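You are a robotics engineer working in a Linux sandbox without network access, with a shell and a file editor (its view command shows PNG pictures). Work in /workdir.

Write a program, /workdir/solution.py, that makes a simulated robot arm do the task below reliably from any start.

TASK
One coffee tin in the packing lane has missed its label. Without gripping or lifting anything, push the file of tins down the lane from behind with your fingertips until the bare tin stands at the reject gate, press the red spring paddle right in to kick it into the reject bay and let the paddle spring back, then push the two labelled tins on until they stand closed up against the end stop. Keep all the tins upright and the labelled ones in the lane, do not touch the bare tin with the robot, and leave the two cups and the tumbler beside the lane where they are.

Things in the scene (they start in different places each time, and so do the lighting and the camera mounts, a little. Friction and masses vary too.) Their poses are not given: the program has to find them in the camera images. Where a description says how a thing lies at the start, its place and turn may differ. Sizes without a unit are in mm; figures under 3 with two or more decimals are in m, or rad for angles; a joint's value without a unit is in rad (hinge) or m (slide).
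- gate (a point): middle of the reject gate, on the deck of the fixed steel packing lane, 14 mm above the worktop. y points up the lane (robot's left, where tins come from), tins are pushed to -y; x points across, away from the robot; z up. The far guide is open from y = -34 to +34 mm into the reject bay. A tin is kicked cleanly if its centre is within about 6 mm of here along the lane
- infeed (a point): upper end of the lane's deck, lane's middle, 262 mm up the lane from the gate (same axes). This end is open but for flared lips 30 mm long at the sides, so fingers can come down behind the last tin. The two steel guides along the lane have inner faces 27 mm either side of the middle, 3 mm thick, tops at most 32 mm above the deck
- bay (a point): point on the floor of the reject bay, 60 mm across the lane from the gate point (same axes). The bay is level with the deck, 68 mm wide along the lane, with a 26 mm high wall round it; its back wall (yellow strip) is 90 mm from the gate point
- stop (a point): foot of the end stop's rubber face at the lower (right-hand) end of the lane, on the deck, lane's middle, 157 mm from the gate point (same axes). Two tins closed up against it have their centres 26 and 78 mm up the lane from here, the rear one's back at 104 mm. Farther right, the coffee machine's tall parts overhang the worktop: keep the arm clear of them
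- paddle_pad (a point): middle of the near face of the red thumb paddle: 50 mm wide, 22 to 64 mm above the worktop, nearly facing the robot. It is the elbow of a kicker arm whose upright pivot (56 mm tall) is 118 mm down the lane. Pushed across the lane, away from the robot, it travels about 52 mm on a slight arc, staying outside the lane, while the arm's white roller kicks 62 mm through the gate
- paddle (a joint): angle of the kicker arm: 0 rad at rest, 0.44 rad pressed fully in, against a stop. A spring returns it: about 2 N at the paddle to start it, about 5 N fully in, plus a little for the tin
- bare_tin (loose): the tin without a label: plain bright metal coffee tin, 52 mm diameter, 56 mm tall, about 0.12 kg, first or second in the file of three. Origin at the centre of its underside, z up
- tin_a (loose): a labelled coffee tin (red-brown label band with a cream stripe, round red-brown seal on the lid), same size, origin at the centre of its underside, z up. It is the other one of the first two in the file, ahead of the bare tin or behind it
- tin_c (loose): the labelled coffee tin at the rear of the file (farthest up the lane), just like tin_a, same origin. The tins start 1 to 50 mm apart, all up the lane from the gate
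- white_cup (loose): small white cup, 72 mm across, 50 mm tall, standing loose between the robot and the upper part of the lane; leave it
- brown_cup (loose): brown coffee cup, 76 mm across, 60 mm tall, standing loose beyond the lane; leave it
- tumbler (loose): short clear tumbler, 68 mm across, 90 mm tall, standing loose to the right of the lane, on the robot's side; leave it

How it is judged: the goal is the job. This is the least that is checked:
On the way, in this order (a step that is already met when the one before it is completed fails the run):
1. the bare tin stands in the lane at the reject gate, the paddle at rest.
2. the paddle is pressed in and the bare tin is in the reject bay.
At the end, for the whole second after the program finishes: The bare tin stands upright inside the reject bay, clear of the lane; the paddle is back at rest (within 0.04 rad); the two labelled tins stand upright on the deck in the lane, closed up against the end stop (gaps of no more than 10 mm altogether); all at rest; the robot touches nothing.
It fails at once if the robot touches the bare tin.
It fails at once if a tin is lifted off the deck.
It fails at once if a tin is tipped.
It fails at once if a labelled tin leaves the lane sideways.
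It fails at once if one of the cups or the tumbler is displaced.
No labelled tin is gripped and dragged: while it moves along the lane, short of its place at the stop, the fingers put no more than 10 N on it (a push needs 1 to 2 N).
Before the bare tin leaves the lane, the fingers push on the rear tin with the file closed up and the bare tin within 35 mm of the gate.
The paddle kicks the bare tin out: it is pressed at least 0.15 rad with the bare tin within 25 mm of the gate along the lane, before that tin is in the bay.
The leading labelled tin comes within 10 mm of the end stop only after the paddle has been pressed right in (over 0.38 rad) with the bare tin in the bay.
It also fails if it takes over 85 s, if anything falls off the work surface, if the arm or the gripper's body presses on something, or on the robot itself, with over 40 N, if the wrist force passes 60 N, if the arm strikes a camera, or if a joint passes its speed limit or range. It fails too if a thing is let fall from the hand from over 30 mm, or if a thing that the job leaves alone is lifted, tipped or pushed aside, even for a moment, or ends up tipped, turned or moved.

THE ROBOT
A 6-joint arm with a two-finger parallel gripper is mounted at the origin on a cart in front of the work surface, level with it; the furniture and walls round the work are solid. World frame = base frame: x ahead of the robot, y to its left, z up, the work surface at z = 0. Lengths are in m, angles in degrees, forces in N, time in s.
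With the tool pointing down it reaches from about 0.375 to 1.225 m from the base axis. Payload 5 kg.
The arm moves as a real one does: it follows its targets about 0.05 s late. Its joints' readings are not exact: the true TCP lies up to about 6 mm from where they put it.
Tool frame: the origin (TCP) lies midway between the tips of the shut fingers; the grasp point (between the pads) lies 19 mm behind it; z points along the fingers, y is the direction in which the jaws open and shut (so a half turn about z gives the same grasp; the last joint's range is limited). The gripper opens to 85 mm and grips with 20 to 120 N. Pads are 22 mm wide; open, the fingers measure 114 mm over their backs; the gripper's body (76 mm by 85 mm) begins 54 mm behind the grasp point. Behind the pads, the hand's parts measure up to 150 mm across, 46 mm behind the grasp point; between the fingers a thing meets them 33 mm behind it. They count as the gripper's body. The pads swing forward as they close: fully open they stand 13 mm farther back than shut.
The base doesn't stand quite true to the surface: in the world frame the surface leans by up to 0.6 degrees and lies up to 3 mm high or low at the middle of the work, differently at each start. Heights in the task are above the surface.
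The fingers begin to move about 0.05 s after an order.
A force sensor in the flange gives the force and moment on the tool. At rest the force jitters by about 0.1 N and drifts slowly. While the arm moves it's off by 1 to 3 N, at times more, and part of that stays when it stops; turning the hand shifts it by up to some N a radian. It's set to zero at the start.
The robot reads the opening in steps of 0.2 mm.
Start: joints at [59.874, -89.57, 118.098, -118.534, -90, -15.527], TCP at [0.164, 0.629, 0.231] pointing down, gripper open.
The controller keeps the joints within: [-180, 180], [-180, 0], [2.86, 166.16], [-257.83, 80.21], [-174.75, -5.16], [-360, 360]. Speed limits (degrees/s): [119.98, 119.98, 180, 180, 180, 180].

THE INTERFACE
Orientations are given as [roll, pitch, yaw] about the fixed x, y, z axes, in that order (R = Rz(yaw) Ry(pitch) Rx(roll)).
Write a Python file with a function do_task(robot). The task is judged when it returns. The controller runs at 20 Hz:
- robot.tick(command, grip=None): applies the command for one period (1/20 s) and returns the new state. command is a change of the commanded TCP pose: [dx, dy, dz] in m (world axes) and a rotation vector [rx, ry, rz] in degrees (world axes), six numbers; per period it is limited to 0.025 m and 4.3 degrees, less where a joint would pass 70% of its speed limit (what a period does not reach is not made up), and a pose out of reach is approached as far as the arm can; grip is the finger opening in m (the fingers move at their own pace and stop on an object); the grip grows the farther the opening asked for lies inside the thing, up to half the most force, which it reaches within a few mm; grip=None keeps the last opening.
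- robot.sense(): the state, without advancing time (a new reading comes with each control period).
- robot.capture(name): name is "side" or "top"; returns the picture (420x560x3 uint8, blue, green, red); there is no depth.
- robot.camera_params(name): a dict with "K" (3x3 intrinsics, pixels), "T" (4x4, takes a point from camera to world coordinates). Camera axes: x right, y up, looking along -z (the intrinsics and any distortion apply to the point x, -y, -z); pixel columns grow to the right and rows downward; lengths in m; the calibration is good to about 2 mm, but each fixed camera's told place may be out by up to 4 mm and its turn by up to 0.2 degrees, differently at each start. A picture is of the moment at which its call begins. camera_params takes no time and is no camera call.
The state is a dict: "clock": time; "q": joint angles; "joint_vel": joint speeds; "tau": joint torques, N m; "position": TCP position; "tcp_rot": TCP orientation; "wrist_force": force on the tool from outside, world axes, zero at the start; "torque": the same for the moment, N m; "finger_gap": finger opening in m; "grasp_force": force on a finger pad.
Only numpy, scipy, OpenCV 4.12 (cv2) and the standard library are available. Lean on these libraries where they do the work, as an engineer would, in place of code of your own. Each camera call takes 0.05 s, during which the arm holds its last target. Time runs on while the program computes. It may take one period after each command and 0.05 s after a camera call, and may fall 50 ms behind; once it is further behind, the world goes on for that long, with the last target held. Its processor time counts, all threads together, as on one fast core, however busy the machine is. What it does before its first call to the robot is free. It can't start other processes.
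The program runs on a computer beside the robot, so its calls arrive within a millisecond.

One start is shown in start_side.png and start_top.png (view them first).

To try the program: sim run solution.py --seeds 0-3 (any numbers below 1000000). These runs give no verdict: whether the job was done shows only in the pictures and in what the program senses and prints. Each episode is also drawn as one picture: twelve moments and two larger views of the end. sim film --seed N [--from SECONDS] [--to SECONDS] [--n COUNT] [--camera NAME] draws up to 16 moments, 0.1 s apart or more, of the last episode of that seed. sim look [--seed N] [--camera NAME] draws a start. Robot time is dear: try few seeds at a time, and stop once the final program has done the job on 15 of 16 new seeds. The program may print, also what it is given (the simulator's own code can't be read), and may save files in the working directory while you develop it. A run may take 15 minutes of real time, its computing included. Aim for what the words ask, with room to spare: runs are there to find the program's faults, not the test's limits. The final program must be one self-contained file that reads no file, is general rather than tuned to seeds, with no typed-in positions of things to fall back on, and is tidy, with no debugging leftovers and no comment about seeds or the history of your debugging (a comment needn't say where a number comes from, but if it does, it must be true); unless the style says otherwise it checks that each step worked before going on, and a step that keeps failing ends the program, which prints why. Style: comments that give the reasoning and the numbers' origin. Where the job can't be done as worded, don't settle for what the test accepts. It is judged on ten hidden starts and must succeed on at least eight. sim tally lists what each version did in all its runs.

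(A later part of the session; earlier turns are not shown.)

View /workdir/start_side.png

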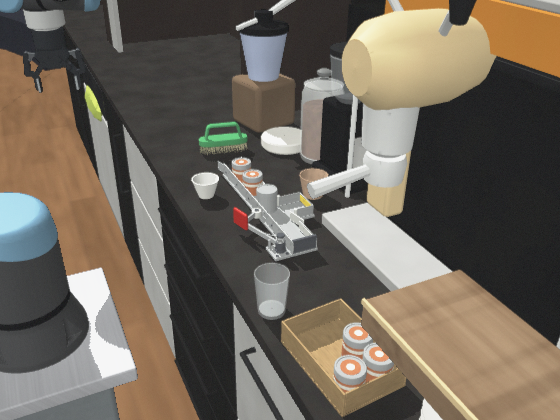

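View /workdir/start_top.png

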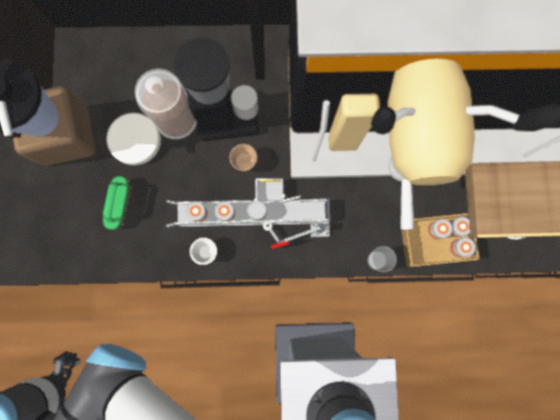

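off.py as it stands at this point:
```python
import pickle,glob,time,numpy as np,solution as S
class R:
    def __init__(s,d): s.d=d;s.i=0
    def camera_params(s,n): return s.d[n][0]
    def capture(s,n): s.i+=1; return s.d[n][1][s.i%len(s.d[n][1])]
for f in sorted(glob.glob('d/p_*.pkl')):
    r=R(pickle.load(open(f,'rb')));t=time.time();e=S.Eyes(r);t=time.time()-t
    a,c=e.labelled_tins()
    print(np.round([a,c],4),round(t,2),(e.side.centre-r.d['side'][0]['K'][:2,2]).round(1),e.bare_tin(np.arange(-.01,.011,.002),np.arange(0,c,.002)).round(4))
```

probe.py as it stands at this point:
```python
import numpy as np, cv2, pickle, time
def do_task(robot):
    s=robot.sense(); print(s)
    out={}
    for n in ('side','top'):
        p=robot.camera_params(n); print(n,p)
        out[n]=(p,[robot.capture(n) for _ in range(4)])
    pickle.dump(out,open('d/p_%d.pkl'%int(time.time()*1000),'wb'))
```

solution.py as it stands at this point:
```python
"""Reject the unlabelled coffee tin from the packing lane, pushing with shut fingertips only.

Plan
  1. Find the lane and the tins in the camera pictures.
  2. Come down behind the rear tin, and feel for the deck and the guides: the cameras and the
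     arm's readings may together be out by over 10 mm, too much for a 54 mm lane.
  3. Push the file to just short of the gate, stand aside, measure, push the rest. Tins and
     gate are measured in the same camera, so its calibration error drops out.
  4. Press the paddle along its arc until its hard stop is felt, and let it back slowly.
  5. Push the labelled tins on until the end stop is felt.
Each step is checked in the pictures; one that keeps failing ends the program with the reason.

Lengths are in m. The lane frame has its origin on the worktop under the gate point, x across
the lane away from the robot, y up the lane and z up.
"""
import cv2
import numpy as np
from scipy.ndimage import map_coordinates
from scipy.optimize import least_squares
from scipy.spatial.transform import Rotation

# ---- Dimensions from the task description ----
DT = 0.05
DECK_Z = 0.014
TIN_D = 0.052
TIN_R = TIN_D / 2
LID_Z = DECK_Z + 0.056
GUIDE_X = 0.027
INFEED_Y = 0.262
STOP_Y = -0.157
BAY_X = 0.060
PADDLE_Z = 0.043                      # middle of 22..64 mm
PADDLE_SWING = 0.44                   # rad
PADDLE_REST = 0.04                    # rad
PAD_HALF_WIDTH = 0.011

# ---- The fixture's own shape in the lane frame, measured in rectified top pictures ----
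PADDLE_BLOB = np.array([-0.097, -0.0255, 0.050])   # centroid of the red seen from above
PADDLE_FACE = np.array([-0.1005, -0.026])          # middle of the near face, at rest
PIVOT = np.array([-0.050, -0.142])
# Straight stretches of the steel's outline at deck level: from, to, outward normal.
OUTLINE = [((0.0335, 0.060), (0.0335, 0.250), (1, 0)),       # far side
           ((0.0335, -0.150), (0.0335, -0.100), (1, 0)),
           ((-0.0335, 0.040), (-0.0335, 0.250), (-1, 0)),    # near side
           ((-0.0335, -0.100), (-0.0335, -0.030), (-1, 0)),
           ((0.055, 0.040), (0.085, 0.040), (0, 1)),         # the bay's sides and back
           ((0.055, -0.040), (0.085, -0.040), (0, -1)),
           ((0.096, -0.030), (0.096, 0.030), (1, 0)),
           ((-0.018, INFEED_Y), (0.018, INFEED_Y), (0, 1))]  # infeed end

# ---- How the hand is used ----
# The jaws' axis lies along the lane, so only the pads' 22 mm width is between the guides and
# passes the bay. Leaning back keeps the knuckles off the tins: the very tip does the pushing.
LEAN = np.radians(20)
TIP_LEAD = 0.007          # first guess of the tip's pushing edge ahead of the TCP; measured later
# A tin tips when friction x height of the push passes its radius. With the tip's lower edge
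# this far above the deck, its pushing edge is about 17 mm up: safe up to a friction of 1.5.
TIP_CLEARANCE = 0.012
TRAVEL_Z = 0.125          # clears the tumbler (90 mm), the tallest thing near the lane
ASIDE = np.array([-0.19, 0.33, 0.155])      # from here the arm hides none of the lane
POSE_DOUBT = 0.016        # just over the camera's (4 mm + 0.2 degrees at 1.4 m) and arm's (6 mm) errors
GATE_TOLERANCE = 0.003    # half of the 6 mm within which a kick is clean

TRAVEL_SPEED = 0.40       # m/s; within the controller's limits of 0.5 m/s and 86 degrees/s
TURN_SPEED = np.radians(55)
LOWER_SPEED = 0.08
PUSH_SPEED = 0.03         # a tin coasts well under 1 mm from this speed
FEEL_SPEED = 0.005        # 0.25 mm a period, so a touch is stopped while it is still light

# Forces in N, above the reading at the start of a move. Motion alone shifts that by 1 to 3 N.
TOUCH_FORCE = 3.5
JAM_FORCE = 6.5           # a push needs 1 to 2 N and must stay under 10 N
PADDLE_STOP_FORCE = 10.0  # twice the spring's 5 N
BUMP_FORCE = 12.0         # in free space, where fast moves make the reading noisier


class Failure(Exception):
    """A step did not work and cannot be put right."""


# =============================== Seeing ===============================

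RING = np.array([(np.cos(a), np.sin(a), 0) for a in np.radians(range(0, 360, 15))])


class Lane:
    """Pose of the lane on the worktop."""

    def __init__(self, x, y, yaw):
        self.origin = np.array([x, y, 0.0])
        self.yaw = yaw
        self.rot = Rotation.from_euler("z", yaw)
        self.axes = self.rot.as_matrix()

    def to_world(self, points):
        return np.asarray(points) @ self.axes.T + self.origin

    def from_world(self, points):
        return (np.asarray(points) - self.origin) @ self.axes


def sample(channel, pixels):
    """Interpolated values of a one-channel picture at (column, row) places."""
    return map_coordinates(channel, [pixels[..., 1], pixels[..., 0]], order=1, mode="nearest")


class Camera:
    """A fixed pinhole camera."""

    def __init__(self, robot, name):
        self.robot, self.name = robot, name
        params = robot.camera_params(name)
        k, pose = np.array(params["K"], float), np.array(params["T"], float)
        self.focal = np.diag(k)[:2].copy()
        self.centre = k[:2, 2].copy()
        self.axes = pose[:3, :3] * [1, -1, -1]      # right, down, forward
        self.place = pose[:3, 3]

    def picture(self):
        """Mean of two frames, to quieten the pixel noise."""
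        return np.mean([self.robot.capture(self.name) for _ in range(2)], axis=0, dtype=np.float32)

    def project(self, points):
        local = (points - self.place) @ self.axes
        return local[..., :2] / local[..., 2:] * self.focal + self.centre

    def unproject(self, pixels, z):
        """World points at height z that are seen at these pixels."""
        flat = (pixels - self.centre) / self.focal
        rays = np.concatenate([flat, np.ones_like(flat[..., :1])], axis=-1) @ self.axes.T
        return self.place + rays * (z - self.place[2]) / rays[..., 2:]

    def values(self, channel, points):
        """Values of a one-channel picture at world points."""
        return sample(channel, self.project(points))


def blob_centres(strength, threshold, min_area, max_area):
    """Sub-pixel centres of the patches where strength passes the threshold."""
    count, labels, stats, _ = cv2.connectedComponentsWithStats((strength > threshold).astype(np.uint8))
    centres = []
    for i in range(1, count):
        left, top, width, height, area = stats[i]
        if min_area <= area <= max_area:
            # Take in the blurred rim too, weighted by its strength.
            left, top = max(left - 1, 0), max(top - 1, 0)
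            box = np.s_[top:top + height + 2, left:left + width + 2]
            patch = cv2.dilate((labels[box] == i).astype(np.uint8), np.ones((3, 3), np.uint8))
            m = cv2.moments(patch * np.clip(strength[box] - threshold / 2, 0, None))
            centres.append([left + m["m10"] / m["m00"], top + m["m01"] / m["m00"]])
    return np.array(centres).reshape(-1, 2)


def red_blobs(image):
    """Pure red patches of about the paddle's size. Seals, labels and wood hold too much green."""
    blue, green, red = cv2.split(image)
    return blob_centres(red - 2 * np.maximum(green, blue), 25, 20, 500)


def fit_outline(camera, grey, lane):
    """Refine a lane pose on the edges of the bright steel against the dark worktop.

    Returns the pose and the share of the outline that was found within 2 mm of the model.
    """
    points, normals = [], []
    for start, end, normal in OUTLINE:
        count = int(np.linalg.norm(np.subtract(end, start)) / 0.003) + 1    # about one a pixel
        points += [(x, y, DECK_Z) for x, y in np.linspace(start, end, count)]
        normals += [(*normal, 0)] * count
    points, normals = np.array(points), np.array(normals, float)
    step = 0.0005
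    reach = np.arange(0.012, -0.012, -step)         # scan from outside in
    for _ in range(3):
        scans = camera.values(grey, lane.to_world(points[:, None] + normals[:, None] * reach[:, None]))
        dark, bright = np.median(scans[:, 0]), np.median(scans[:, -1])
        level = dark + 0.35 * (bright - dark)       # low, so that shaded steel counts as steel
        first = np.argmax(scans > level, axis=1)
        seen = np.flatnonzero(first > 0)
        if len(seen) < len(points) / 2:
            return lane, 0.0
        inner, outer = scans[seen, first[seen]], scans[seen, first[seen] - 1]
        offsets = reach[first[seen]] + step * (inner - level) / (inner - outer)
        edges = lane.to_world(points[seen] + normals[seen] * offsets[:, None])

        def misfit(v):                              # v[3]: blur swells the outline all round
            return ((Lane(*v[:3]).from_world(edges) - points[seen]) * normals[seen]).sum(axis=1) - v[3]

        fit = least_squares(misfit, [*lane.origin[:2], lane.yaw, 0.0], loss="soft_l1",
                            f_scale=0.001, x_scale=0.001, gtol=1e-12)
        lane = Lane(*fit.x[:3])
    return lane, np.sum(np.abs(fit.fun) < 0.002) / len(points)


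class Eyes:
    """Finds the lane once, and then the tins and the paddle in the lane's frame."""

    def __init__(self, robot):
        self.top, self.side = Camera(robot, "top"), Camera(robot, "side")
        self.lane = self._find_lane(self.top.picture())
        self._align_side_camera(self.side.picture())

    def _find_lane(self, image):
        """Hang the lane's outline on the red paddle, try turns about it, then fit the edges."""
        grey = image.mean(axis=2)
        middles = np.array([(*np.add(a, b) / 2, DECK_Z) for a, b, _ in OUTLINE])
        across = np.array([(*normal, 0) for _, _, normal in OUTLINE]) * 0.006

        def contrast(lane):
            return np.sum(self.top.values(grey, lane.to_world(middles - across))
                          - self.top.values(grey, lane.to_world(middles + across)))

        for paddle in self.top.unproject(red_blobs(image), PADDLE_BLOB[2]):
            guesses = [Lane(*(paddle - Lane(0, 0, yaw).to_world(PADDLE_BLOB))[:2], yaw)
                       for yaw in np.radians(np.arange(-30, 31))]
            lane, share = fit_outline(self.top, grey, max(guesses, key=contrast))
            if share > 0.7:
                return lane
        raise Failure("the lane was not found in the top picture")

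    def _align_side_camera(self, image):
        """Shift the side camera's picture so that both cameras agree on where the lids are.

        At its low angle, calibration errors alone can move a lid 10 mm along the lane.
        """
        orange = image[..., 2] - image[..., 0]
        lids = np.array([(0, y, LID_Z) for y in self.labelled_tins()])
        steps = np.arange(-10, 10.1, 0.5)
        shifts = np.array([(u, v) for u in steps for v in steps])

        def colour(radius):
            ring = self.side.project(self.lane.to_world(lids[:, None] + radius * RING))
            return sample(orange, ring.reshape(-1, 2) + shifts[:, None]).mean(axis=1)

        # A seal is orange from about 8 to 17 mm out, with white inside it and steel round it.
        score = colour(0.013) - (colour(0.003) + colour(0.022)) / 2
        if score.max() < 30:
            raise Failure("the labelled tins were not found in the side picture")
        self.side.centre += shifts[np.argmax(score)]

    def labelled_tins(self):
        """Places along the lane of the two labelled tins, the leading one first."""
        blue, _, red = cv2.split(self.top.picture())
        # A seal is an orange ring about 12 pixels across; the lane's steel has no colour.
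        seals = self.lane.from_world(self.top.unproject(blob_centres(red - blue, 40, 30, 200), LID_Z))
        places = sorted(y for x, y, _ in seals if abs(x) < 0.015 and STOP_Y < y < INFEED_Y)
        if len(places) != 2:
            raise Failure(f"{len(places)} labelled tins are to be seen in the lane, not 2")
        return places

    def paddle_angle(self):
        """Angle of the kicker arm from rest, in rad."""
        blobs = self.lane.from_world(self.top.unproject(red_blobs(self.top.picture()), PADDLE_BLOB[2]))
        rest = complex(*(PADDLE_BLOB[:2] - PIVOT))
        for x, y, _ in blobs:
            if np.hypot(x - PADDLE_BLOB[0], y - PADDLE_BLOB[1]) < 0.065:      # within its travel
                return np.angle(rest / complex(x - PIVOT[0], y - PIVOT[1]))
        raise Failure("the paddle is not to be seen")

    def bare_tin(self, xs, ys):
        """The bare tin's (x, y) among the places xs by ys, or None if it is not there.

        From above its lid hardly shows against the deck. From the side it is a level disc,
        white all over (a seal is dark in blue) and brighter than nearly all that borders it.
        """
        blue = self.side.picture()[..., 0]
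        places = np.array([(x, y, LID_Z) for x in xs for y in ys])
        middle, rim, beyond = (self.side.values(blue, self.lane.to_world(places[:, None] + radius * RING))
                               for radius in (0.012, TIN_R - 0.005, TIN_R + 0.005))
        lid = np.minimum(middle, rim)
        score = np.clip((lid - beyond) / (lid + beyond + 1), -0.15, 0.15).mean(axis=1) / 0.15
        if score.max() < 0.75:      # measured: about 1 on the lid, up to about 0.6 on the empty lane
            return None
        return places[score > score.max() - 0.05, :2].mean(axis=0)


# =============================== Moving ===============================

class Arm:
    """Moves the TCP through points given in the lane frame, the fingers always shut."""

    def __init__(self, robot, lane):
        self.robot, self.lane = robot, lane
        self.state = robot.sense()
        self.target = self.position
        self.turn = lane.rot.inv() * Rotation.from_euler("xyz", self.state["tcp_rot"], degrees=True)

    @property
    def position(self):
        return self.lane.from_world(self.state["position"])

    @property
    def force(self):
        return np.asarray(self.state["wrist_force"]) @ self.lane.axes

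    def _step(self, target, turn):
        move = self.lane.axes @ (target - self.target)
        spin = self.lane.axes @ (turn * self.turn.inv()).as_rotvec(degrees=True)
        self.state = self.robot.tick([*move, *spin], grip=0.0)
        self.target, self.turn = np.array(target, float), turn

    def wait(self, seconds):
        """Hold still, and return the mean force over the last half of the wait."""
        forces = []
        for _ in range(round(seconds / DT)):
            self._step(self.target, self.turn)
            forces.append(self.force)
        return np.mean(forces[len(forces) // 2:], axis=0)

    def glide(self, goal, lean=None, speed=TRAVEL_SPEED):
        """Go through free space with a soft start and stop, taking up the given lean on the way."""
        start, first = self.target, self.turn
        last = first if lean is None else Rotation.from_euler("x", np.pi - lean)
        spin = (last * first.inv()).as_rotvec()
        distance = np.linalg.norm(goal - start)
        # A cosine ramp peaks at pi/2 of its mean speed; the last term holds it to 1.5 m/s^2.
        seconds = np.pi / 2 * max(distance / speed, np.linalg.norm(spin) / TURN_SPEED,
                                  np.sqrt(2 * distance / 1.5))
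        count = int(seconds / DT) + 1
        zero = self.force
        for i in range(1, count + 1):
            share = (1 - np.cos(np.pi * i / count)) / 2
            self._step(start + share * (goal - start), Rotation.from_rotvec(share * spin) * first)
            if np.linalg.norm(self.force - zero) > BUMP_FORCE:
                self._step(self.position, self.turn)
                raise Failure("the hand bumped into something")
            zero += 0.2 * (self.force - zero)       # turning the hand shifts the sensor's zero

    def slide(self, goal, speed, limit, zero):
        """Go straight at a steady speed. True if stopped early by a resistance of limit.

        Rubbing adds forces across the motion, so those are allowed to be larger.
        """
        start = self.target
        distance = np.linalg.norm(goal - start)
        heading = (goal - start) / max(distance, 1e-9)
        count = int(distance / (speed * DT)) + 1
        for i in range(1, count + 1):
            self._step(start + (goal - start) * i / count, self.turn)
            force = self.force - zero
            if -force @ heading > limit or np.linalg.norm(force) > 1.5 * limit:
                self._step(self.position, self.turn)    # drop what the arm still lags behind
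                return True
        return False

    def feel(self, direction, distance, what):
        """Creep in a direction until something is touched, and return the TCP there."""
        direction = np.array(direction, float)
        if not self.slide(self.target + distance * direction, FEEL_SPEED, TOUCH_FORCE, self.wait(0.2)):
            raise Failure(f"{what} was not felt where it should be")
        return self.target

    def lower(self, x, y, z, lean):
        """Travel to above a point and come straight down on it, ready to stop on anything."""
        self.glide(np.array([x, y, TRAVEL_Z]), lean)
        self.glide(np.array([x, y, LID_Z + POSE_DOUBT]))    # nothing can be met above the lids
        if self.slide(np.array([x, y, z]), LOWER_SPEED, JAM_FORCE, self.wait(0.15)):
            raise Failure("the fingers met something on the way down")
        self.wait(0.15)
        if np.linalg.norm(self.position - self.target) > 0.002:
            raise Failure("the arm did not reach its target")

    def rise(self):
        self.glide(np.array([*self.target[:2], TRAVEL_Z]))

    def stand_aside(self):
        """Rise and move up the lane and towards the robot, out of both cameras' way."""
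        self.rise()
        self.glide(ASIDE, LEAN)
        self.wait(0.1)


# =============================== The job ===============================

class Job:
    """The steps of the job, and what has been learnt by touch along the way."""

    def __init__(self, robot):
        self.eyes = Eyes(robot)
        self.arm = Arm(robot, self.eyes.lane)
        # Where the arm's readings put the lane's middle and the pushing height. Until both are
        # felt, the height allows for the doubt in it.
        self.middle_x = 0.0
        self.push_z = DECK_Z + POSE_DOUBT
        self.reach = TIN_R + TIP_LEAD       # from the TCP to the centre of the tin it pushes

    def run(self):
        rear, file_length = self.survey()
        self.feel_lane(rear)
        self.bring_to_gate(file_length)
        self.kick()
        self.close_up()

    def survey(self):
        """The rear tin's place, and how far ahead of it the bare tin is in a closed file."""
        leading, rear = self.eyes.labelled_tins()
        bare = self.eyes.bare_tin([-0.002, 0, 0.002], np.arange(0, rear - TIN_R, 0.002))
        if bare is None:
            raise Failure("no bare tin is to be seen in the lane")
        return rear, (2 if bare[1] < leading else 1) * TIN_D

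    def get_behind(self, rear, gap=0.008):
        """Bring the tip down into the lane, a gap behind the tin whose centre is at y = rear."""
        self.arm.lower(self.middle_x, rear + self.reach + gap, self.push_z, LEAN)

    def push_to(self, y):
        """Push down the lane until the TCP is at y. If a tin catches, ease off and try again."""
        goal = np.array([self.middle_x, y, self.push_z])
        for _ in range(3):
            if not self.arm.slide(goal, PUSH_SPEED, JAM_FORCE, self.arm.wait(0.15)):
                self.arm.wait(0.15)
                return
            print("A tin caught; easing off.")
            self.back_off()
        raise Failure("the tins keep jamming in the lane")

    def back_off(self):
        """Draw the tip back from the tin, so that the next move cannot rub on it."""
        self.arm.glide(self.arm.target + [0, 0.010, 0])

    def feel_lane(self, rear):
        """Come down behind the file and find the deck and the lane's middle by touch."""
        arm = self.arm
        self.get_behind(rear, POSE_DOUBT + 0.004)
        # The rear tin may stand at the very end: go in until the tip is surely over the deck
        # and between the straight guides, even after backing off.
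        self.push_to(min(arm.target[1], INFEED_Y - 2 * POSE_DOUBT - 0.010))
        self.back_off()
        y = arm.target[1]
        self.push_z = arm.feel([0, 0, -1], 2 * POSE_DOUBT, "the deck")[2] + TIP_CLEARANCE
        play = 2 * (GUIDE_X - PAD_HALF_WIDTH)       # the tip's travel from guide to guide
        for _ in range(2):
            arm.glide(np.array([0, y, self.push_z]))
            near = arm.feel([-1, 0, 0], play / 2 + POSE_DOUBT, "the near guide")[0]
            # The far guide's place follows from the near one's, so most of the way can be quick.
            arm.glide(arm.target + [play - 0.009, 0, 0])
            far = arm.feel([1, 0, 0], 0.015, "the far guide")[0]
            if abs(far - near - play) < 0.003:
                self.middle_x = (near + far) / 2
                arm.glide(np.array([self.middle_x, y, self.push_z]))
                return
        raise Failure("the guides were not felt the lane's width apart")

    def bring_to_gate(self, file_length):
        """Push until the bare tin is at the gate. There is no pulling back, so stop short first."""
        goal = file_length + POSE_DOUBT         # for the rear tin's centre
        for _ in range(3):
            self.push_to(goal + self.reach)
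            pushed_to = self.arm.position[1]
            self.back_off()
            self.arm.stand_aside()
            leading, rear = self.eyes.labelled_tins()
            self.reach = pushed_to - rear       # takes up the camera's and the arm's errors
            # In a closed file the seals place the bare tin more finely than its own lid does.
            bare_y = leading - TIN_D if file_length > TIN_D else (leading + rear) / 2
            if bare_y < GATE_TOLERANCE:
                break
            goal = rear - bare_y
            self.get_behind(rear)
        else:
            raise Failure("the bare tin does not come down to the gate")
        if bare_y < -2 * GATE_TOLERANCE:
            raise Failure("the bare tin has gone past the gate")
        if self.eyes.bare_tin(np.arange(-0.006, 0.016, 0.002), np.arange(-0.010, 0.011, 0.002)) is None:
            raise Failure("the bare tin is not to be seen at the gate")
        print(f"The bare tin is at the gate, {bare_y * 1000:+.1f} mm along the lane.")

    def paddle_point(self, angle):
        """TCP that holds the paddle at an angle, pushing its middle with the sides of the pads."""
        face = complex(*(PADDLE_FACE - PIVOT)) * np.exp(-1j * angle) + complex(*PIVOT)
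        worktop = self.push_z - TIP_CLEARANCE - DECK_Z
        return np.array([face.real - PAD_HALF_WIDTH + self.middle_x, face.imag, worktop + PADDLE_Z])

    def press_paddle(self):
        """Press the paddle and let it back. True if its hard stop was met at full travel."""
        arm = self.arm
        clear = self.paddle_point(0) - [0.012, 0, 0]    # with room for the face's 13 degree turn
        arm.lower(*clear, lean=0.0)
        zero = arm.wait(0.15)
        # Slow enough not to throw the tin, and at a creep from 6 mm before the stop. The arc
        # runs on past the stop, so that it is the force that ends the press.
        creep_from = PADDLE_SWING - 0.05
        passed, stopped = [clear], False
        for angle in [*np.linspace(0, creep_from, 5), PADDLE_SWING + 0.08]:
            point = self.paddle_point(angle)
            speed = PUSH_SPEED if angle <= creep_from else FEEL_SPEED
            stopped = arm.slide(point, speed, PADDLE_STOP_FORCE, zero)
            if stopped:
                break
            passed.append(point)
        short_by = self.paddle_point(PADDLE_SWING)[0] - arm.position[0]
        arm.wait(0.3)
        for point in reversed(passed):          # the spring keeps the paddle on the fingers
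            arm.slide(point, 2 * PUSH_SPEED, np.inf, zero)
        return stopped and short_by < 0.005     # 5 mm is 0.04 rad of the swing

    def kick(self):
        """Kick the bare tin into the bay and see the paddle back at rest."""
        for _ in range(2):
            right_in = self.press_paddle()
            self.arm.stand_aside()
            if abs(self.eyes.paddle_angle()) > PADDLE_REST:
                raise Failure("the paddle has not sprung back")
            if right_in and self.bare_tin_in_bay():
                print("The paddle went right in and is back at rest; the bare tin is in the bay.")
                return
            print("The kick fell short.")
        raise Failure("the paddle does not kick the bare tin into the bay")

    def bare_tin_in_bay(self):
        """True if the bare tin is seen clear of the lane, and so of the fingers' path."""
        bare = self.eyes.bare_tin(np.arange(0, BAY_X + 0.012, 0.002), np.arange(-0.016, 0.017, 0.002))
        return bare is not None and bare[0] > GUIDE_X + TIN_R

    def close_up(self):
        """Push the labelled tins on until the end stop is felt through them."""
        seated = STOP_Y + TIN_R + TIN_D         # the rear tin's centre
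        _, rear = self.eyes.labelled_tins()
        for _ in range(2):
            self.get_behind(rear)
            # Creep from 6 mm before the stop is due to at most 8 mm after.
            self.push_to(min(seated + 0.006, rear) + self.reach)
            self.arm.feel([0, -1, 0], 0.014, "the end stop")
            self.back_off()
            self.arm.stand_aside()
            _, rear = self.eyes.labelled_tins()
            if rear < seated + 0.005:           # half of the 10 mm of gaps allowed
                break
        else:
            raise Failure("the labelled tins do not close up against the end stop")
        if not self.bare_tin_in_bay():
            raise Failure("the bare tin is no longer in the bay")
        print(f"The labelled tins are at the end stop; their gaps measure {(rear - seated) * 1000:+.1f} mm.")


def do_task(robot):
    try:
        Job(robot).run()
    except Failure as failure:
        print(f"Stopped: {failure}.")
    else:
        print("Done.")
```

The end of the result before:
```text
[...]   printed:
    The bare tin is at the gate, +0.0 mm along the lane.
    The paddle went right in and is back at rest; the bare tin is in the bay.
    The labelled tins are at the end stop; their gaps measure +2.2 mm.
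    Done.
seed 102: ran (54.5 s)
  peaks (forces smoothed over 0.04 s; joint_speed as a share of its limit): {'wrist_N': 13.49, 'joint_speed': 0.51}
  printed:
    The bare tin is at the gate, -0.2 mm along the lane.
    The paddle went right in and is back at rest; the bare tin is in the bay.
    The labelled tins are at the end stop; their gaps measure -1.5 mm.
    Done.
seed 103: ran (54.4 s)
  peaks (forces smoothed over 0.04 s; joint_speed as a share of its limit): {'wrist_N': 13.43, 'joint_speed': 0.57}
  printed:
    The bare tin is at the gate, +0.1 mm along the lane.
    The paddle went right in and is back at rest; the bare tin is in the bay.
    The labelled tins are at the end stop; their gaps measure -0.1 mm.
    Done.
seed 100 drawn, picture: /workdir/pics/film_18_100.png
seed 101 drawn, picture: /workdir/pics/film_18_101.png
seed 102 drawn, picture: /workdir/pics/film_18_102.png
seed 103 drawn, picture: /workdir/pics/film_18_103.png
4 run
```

```bash
cd /workdir; sim run solution.py --seeds 104-109 | grep -v drawn
```

```text
seed 104: ran (52.85 s)
  peaks (forces smoothed over 0.04 s; joint_speed as a share of its limit): {'wrist_N': 12.46, 'joint_speed': 0.5}
  printed:
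    The bare tin is at the gate, -0.2 mm along the lane.
    The paddle went right in and is back at rest; the bare tin is in the bay.
    The labelled tins are at the end stop; their gaps measure +0.2 mm.
    Done.
seed 105: ran (53.75 s)
  peaks (forces smoothed over 0.04 s; joint_speed as a share of its limit): {'wrist_N': 13.35, 'joint_speed': 0.45}
  printed:
    The bare tin is at the gate, -0.1 mm along the lane.
    The paddle went right in and is back at rest; the bare tin is in the bay.
    The labelled tins are at the end stop; their gaps measure -0.9 mm.
    Done.
seed 106: ran (1.8 s)
  peaks (forces smoothed over 0.04 s; joint_speed as a share of its limit): {'wrist_N': 0.03, 'joint_speed': 0.0}
  printed:
    Stopped: no bare tin is to be seen in the lane.
seed 107: ran (53.25 s)
  peaks (forces smoothed over 0.04 s; joint_speed as a share of its limit): {'wrist_N': 12.61, 'joint_speed': 0.54}
  printed:
    The bare tin is at the gate, -0.2 mm along the lane.
    The paddle went right in and is back at rest; the bare tin is in the bay.
    The labelled tins are at the end stop; their gaps measure +0.2 mm.
    Done.
seed 108: ran (51.45 s)
  peaks (forces smoothed over 0.04 s; joint_speed as a share of its limit): {'wrist_N': 14.6, 'joint_speed': 0.5}
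  printed:
    The bare tin is at the gate, -0.2 mm along the lane.
    The paddle went right in and is back at rest; the bare tin is in the bay.
    The labelled tins are at the end stop; their gaps measure -0.9 mm.
    Done.
seed 109: ran (51.3 s)
  peaks (forces smoothed over 0.04 s; joint_speed as a share of its limit): {'wrist_N': 15.57, 'joint_speed': 0.53}
  printed:
    The bare tin is at the gate, +0.1 mm along the lane.
    The paddle went right in and is back at rest; the bare tin is in the bay.
    The labelled tins are at the end stop; their gaps measure +0.0 mm.
    Done.
6 run
```

```bash
cd /workdir; sed -i "s#'d/p_%d.pkl'%int(time.time()\*1000)#'d/q_%05d.pkl'%(int(p['T'][0,3]*1e7)%100000)#; s/; print(s)//; s/; print(n,p)//" probe.py; sim run probe.py --seeds 106 >/dev/null; ls d/q*; cp d/q_*.pkl q106.pkl; sim run probe.py --seeds 20-35 | tail -1
cat > off.py <<'E'
import pickle,glob,time,numpy as np,cv2,re
src=open('solution.py').read()
src=src.replace("        if score.max() < 0.75","        self.sc=score.max();self.all=score\n        if score.max() < 0.75").replace("        if score.max() < 30","        self.al=score.max()\n        if score.max() < 30").replace("            if share > 0.7","            self.share=share\n            if share > 0.7")
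S=type('S',(),{})();exec(src,S.__dict__)
class R:
    def __init__(s,d): s.d=d;s.i=0
    def camera_params(s,n): return s.d[n][0]
    def capture(s,n): s.i+=1; return s.d[n][1][s.i%len(s.d[n][1])]
if __name__=='__main__':
  for f in ['q106.pkl']+sorted(glob.glob('d/[pq]_*.pkl')):
    r=R(pickle.load(open(f,'rb')));e=S.Eyes(r)
    a,c=e.labelled_tins()
    b=e.bare_tin([-.002,0,.002],np.arange(0,c-.026,.002));sc=e.sc
    e.bare_tin(np.arange(-.006,.072,.002),np.arange(-.016,.017,.002)) 
    print(f[-9:],np.round([a,c],4),round(e.share,2),round(e.al),(e.side.centre-r.d['side'][0]['K'][:2,2]).round(1),b if b is None else b.round(4),round(float(sc),2),'empty',round(float(e.sc),2),'pad',round(e.paddle_angle(),3))
  d=pickle.load(open('q106.pkl','rb'))
  cv2.imwrite('i.png',np.hstack([cv2.resize(d['side'][1][0][140:270,190:350],None,fx=6,fy=6,interpolation=cv2.INTER_CUBIC),cv2.resize(d['top'][1][0][150:280,170:330],None,fx=6,fy=6,interpolation=cv2.INTER_CUBIC)]))
E
python3 off.py
```

View /workdir/i.png

```text
d/q_00914.pkl
16 run
q106.pkl [0.0392 0.1933] 0.83 72 [0.5 1. ] None 0.68 empty 0.22 pad 0.011
41733.pkl [0.0569 0.1883] 1.0 100 [-1.5  0. ] [0.     0.1298] 0.97 empty 0.2 pad -0.002
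41837.pkl [0.046 0.204] 0.96 102 [0. 2.] [1.000e-04 1.167e-01] 0.99 empty 0.29 pad 0.004
42103.pkl [0.0513 0.205 ] 0.93 98 [-2. -1.] [-1.000e-04  1.257e-01] 1.0 empty 0.25 pad -0.003
42122.pkl [0.1134 0.2088] 1.0 94 [2.5 2. ] [0.    0.045] 1.0 empty 0.34 pad -0.006
55307.pkl [0.1245 0.2086] 0.84 104 [0.5 0. ] [0.    0.044] 1.0 empty 0.23 pad -0.003
55372.pkl [0.0501 0.2143] 0.98 104 [ 0.  -1.5] [0.0002 0.1166] 0.99 empty 0.27 pad -0.006
55470.pkl [0.0437 0.2134] 0.98 98 [-1.  -0.5] [0.0002 0.134 ] 1.0 empty 0.24 pad 0.009
56571.pkl [0.1227 0.1992] 0.95 101 [-2.  0.] [-0.0001  0.0557] 1.0 empty 0.25 pad -0.005
00914.pkl [0.0392 0.1933] 0.83 72 [0.5 1. ] None 0.68 empty 0.22 pad 0.011
03085.pkl [0.1336 0.2127] 0.97 98 [-1.5 -1. ] [0.    0.052] 1.0 empty 0.25 pad -0.013
03663.pkl [0.1228 0.1997] 1.0 98 [-2.5 -0.5] [0.0002 0.057 ] 1.0 empty 0.3 pad -0.004
10086.pkl [0.1257 0.1972] 0.96 102 [-0.5  0.5] [0.0001 0.0607] 1.0 empty 0.31 pad 0.006
25718.pkl [0.0473 0.1874] 1.0 103 [1.5 2.5] [0.    0.127] 1.0 empty 0.36 pad -0.009
30976.pkl [0.0596 0.1942] 0.95 103 [-2.  3.] [0.     0.1287] 1.0 empty 0.22 pad -0.007
31129.pkl [0.1253 0.1979] 1.0 87 [-0.5  1.5] [0.    0.044] 0.94 empty 0.36 pad 0.006
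46181.pkl [0.0409 0.2105] 0.84 73 [ 0.5 -2. ] [1.000e-04 1.197e-01] 1.0 empty 0.31 pad 0.014
46613.pkl [0.1171 0.202 ] 0.94 100 [1. 2.] [0.0001 0.0473] 1.0 empty 0.22 pad 0.01
66694.pkl [0.1299 0.1896] 0.99 97 [-0.5  1. ] [0.    0.043] 0.97 empty 0.33 pad -0.01
69858.pkl [0.0542 0.1925] 0.9 104 [1.  0.5] [-0.0002  0.1327] 1.0 empty 0.25 pad -0.002
80202.pkl [0.1189 0.1931] 0.89 105 [-4.   2.5] [-0.0001  0.0336] 1.0 empty 0.42 pad -0.027
86244.pkl [0.0328 0.1969] 0.94 101 [0.  1.5] [0.0004 0.1324] 1.0 empty 0.4 pad 0.002
91335.pkl [0.0586 0.2123] 0.96 100 [0.5 0. ] [0.    0.122] 1.0 empty 0.24 pad 0.003
93555.pkl [0.0572 0.1983] 1.0 93 [0.5 0. ] [0.0002 0.1246] 0.75 empty 0.32 pad -0.004
98179.pkl [0.0385 0.1925] 0.94 93 [0.5 0.5] None 0.56 empty 0.41 pad 0.007
98497.pkl [0.1192 0.2115] 1.0 97 [1. 0.] [-0.0001  0.0377] 1.0 empty 0.34 pad 0.011
```

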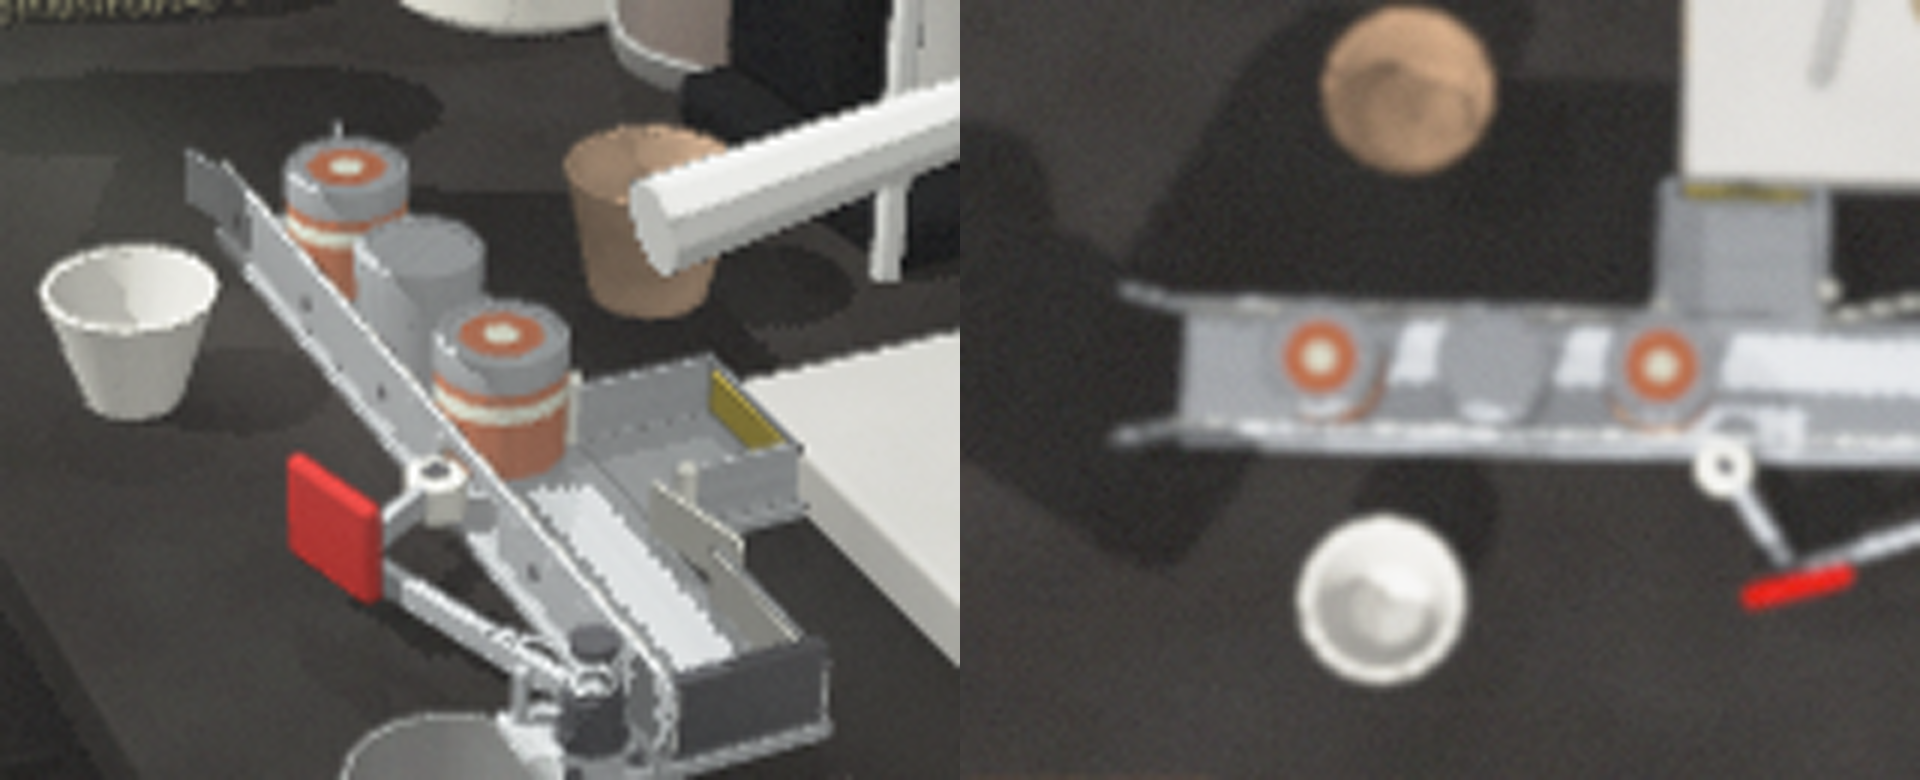

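```bash
cd /workdir; cat > v2.py <<'E'
from off import *
import sys
S_,T_=[],[]
for k in sys.argv[1:]:
    d=pickle.load(open(glob.glob('d/[pq]_*%s.pkl'%k)[0],'rb'));e=S.Eyes(R(d))
    S_.append(cv2.resize(d['side'][1][0][140:270,190:350],None,fx=3,fy=3,interpolation=cv2.INTER_CUBIC))
    u=e.top.project(e.lane.to_world([0,.05,0])).astype(int);o=u-[80,50]
    t=cv2.resize(d['top'][1][0][o[1]:o[1]+100,o[0]:o[0]+160],None,fx=3,fy=3,interpolation=cv2.INTER_CUBIC)
    t2=t.copy()
    for a,b,n in S.OUTLINE:
        p=((e.top.project(e.lane.to_world([(*a,.014),(*b,.014)]))-o)*3+1).round().astype(int);cv2.line(t2,tuple(p[0]),tuple(p[1]),(0,255,0))
    T_.append(np.vstack([t,t2]))
cv2.imwrite('i.png',np.vstack([np.hstack(S_),np.hstack(T_)]))
E
python3 v2.py 98179 93555 80202 46181
```

View /workdir/i.png

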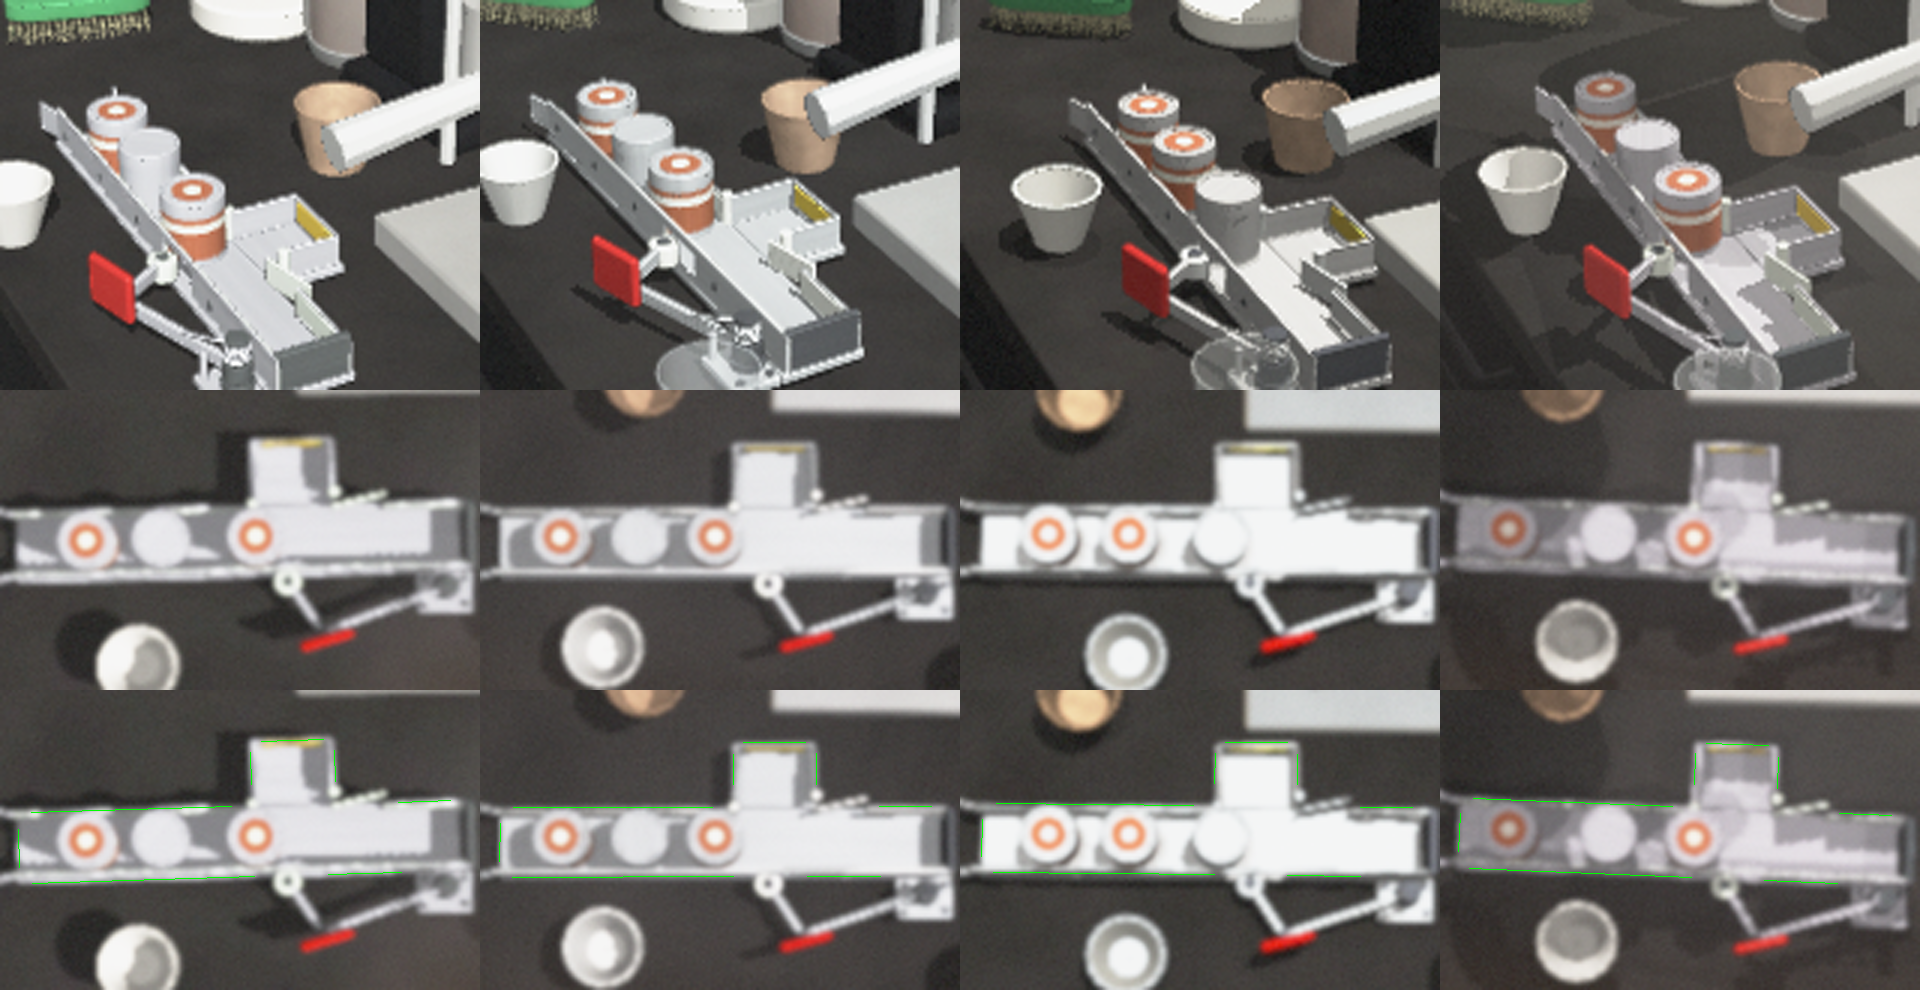

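```bash
cd /workdir; python3 - <<'E'
s=open('solution.py').read()
def rep(a,b):
    global s
    assert s.count(a)==1,a
    s=s.replace(a,b)
a=s.index('        From above its lid hardly');b=s.index('# =============================== Moving')
s=s[:a]+'''        From above its lid hardly shows against the deck, and from the side it may be no brighter
        than the tin's own wall. In any light, though, it is a disc of steel that stands above
        the guides, with its far rim against the dark worktop.
        """
        blue, _, red = cv2.split(self.side.picture())
        steel = np.clip(blue - np.maximum(red - blue, 0), 1, None)      # seals and labels go dark
        places = np.array([(x, y, LID_Z) for x in xs for y in ys])
        middle, rim, beyond = (self.side.values(steel, self.lane.to_world(places[:, None] + radius * RING))
                               for radius in (0.012, TIN_R - 0.006, TIN_R + 0.005))
        dullest = np.minimum(middle, rim).min(axis=1, keepdims=True)
        # Share of the rim where even the lid's dullest spot is brighter than what lies beyond;
        # half as bright again counts in full.
        score = np.clip((dullest / beyond - 1) / 0.5, 0, 1).mean(axis=1)
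        if score.max() < 0.12:
            return None
        return places[score > 0.8 * score.max(), :2].mean(axis=0)


'''+s[b:]
rep('''        dark, bright = np.median(scans[:, 0]), np.median(scans[:, -1])
        level = dark + 0.35 * (bright - dark)       # low, so that shaded steel counts as steel
        first = np.argmax(scans > level, axis=1)
''','''        # Each scan has its own, low, level, so that steel in shadow still counts as steel.
        dark = np.median(scans[:, 0])
        level = dark + np.maximum(0.35 * (scans.max(axis=1) - dark), 15)
        first = np.argmax(scans > level[:, None], axis=1)
''')
rep("(inner - level) /","(inner - level[seen]) /")
rep("if share > 0.7:","if share > 0.6:")
rep('''        self._align_side_camera(self.side.picture())
''','''        self._align_side_camera(self.side.picture())
''')
a=s.index('        leading, rear = self.eyes.labelled_tins()\n        bare = self');b=s.index('    def get_behind')
s=s[:a]+'''        leading, rear = self.eyes.labelled_tins()
        # With gaps of 1 to 50 mm, the seals are at most 102 mm apart if they are neighbours
        # and at least 106 mm apart if the bare tin stands between them.
        return rear, (1 if rear - leading > 2 * TIN_D else 2) * TIN_D

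'''+s[b:]
rep('''        """Angle of the kicker arm from rest, in rad."""''','''        """Angle of the kicker arm, in rad; near 0 at rest."""''')
rep('''        for _ in range(2):
            right_in''','''        at_rest = self.eyes.paddle_angle()      # comparing with this cancels the lane fit's error
        for _ in range(2):
            right_in''')
rep("abs(self.eyes.paddle_angle()) >","abs(self.eyes.paddle_angle() - at_rest) >")
rep("np.arange(-0.006, 0.016, 0.002), np.arange(-0.010, 0.011, 0.002)","np.arange(-0.002, 0.012, 0.002), np.arange(-0.010, 0.011, 0.002)")
open('solution.py','w').write(s)
E
cat > off.py <<'E'
import pickle,glob,time,numpy as np,cv2,re
src=open('solution.py').read()
src=src.replace("        if score.max() < 0.1","        self.sc=round(float(score.max()),2)\n        if score.max() < 0.1").replace("        if score.max() < 30","        self.al=score.max()\n        if score.max() < 30").replace("            if share > 0.","            self.share=share\n            if share > 0.")
S=type('S',(),{})();exec(src,S.__dict__)
class R:
    def __init__(s,d): s.d=d;s.i=0
    def camera_params(s,n): return s.d[n][0]
    def capture(s,n): s.i+=1; return s.d[n][1][s.i%len(s.d[n][1])]
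mm=lambda b:None if b is None else (np.array(b)*1e3).round(1)
GATE=np.arange(-.002,.012,.002),np.arange(-.01,.011,.002);BAY=np.arange(0,.072,.002),np.arange(-.016,.017,.002)
if __name__=='__main__':
  for f in sorted(glob.glob('d/[pq]_*.pkl')):
    r=R(pickle.load(open(f,'rb')));e=S.Eyes(r)
    a,c=e.labelled_tins()
    b=e.bare_tin([-.002,0,.002],np.arange(0.02,c-.026,.002));sc=e.sc
    e.bare_tin(*BAY);s2=e.sc
    im=e.top.picture();o=im[...,2]-im[...,0]
    sv=[e.top.values(o,e.lane.to_world([0,y,.07]+.012*S.RING)).mean().round() for y in(a,c)]
    pb=e.lane.from_world(e.top.unproject(S.red_blobs(im),.05))[:,:2]
    print(f[-9:],mm([a,c]),round(e.share,2),round(e.al),np.array(sv),mm(b),sc,'empty',s2,'pad',mm(pb))
  for f in sorted(glob.glob('d/r_*.pkl')):
    d=pickle.load(open(f,'rb'));G={}
    for t,n,i in d['ims']: G.setdefault((n,t),[]).append(i)
    r=R({n:[d['p'][n],G[n,0]] for n in('top','side')});e=S.Eyes(r);print(f,end=' ')
    for (n,t),ims in G.items():
      if n=='side' and t>0:
        r.d['side'][1]=ims;print('| gate',mm(e.bare_tin(*GATE)),e.sc,'bay',mm(e.bare_tin(*BAY)),e.sc,end=' ')
    print()
E
python3 off.py
```

```text
41733.pkl [ 56.9 188.3] 1.0 101 [107. 108.] [ -0.7 129.7] 0.91 empty 0.18 pad [[-96.9 -26.3]]
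41837.pkl [ 46.1 204.1] 0.95 102 [107. 110.] [  0.  116.3] 0.95 empty 0.17 pad [[-96.7 -24.5]]
42103.pkl [ 51.4 205.1] 0.89 98 [117. 116.] [  0. 124.] 0.93 empty 0.22 pad [[-97.2 -26.2]]
42122.pkl [113.8 209.2] 1.0 95 [113. 113.] [-0.7 44.9] 0.93 empty 0.13 pad [[-98.8 -23.7]]
55307.pkl [124.6 208.8] 0.81 105 [114. 114.] [ 0.1 43.7] 1.0 empty 0.13 pad [[-97.4 -25.1]]
55372.pkl [ 50.4 214.6] 0.94 104 [108. 109.] [  0.3 116. ] 0.95 empty 0.16 pad [[-98.1 -25.1]]
55470.pkl [ 43.9 213.6] 0.97 98 [110. 111.] [-1.000e-01  1.337e+02] 1.0 empty 0.17 pad [[-96.  -24.3]]
56571.pkl [122.7 199.3] 0.93 101 [120. 118.] [-0.2 55.4] 1.0 empty 0.11 pad [[-97.7 -25.6]]
00914.pkl [ 38.3 192.5] 0.84 72 [100. 100.] [  0.  113.6] 0.69 empty 0.2 pad [[-96.1 -25.2]]
03085.pkl [134.  213.2] 0.95 98 [ 91. 100.] [-0.3 52.2] 0.93 empty 0.09 pad [[-99.7 -23.4]]
03663.pkl [123.  199.9] 1.0 98 [115. 111.] [-0.2 56.7] 1.0 empty 0.17 pad [[-98.  -24.6]]
10086.pkl [125.8 197.3] 0.96 102 [112. 112.] [ 0.  60.4] 1.0 empty 0.14 pad [[-96.3 -24.8]]
25718.pkl [ 47.6 187.7] 1.0 103 [107. 118.] [  0.  127.6] 0.98 empty 0.23 pad [[-98.2 -25.9]]
30976.pkl [ 60.2 194.8] 0.97 103 [108. 111.] [ -0.2 128. ] 0.95 empty 0.18 pad [[-98.5 -23.7]]
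31129.pkl [125.4 198.1] 1.0 87 [107. 104.] [ 0.  43.5] 0.84 empty 0.14 pad [[-96.9 -24. ]]
46181.pkl [ 40.5 210.1] 0.91 73 [102.  74.] [  0.2 117.3] 0.96 empty 0.19 pad [[-96.6 -22.8]]
46613.pkl [117.5 202.3] 0.92 100 [103. 102.] [ 0.  46.4] 1.0 empty 0.13 pad [[-95.6 -24.8]]
66694.pkl [130.  189.7] 0.98 97 [106. 110.] [-0.6 42.6] 0.93 empty 0.15 pad [[-99.1 -24.2]]
69858.pkl [ 54.4 192.6] 0.9 104 [110. 115.] [ -0.6 133.1] 0.96 empty 0.2 pad [[-97.4 -25.2]]
80202.pkl [119.2 193.4] 0.91 105 [84. 80.] [-0.8 33.5] 0.98 empty 0.17 pad [[-101.3  -24.8]]
86244.pkl [ 32.8 196.9] 0.91 101 [111. 110.] [ -0.3 131.4] 0.96 empty 0.21 pad [[-96.2 -26.8]]
91335.pkl [ 58.7 212.4] 0.94 100 [114. 114.] [ -0.3 121.7] 0.99 empty 0.17 pad [[-96.3 -25.6]]
93555.pkl [ 57.8 198.9] 1.0 93 [92. 96.] [ -0.7 126.2] 0.71 empty 0.14 pad [[-98.4 -23.4]]
98179.pkl [ 38.5 192.4] 0.96 93 [107. 109.] [-1.000e-01  1.233e+02] 0.57 empty 0.17 pad [[-96.7 -23.9]]
98497.pkl [119.3 211.6] 0.99 97 [118. 118.] [-0.8 37.2] 0.91 empty 0.13 pad [[-96.2 -23.7]]
d/r_04655.pkl | gate [-1.3 -1. ] 0.81 bay [ 1. -3.] 0.76 | gate [ 2. 10.] 0.17 bay [58.6 -7.2] 1.0 | gate [ -2. -10.] 0.16 bay [58.6 -7.2] 1.0 
d/r_22390.pkl | gate [0.3 0. ] 0.9 bay [ 1.3 -0.4] 0.9 | gate [-1. 10.] 0.19 bay [62.1 -8.2] 0.95 | gate [  1. -10.] 0.18 bay [62.1 -8.2] 0.95 
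d/r_37394.pkl | gate [-2. -3.] 0.69 bay [ 0.8 -1.7] 0.52 | gate [2.4 9.6] 0.14 bay [60.5 -9.6] 0.92 | gate None 0.04 bay [60.6 -9.3] 0.92 
d/r_45596.pkl | gate [-0.3 -3.4] 0.73 bay [ 1. -4.] 0.73 | gate [2.  8.7] 0.12 bay [59.8 -5.4] 0.99 | gate None 0.1 bay [59.8 -5.4] 0.99 
d/r_87872.pkl | gate [ 0.  -0.3] 0.82 bay [ 1. -1.] 0.81 | gate [ 4. 10.] 0.15 bay [60. -6.] 1.0 | gate [ -2. -10.] 0.17 bay [60. -6.] 1.0
```

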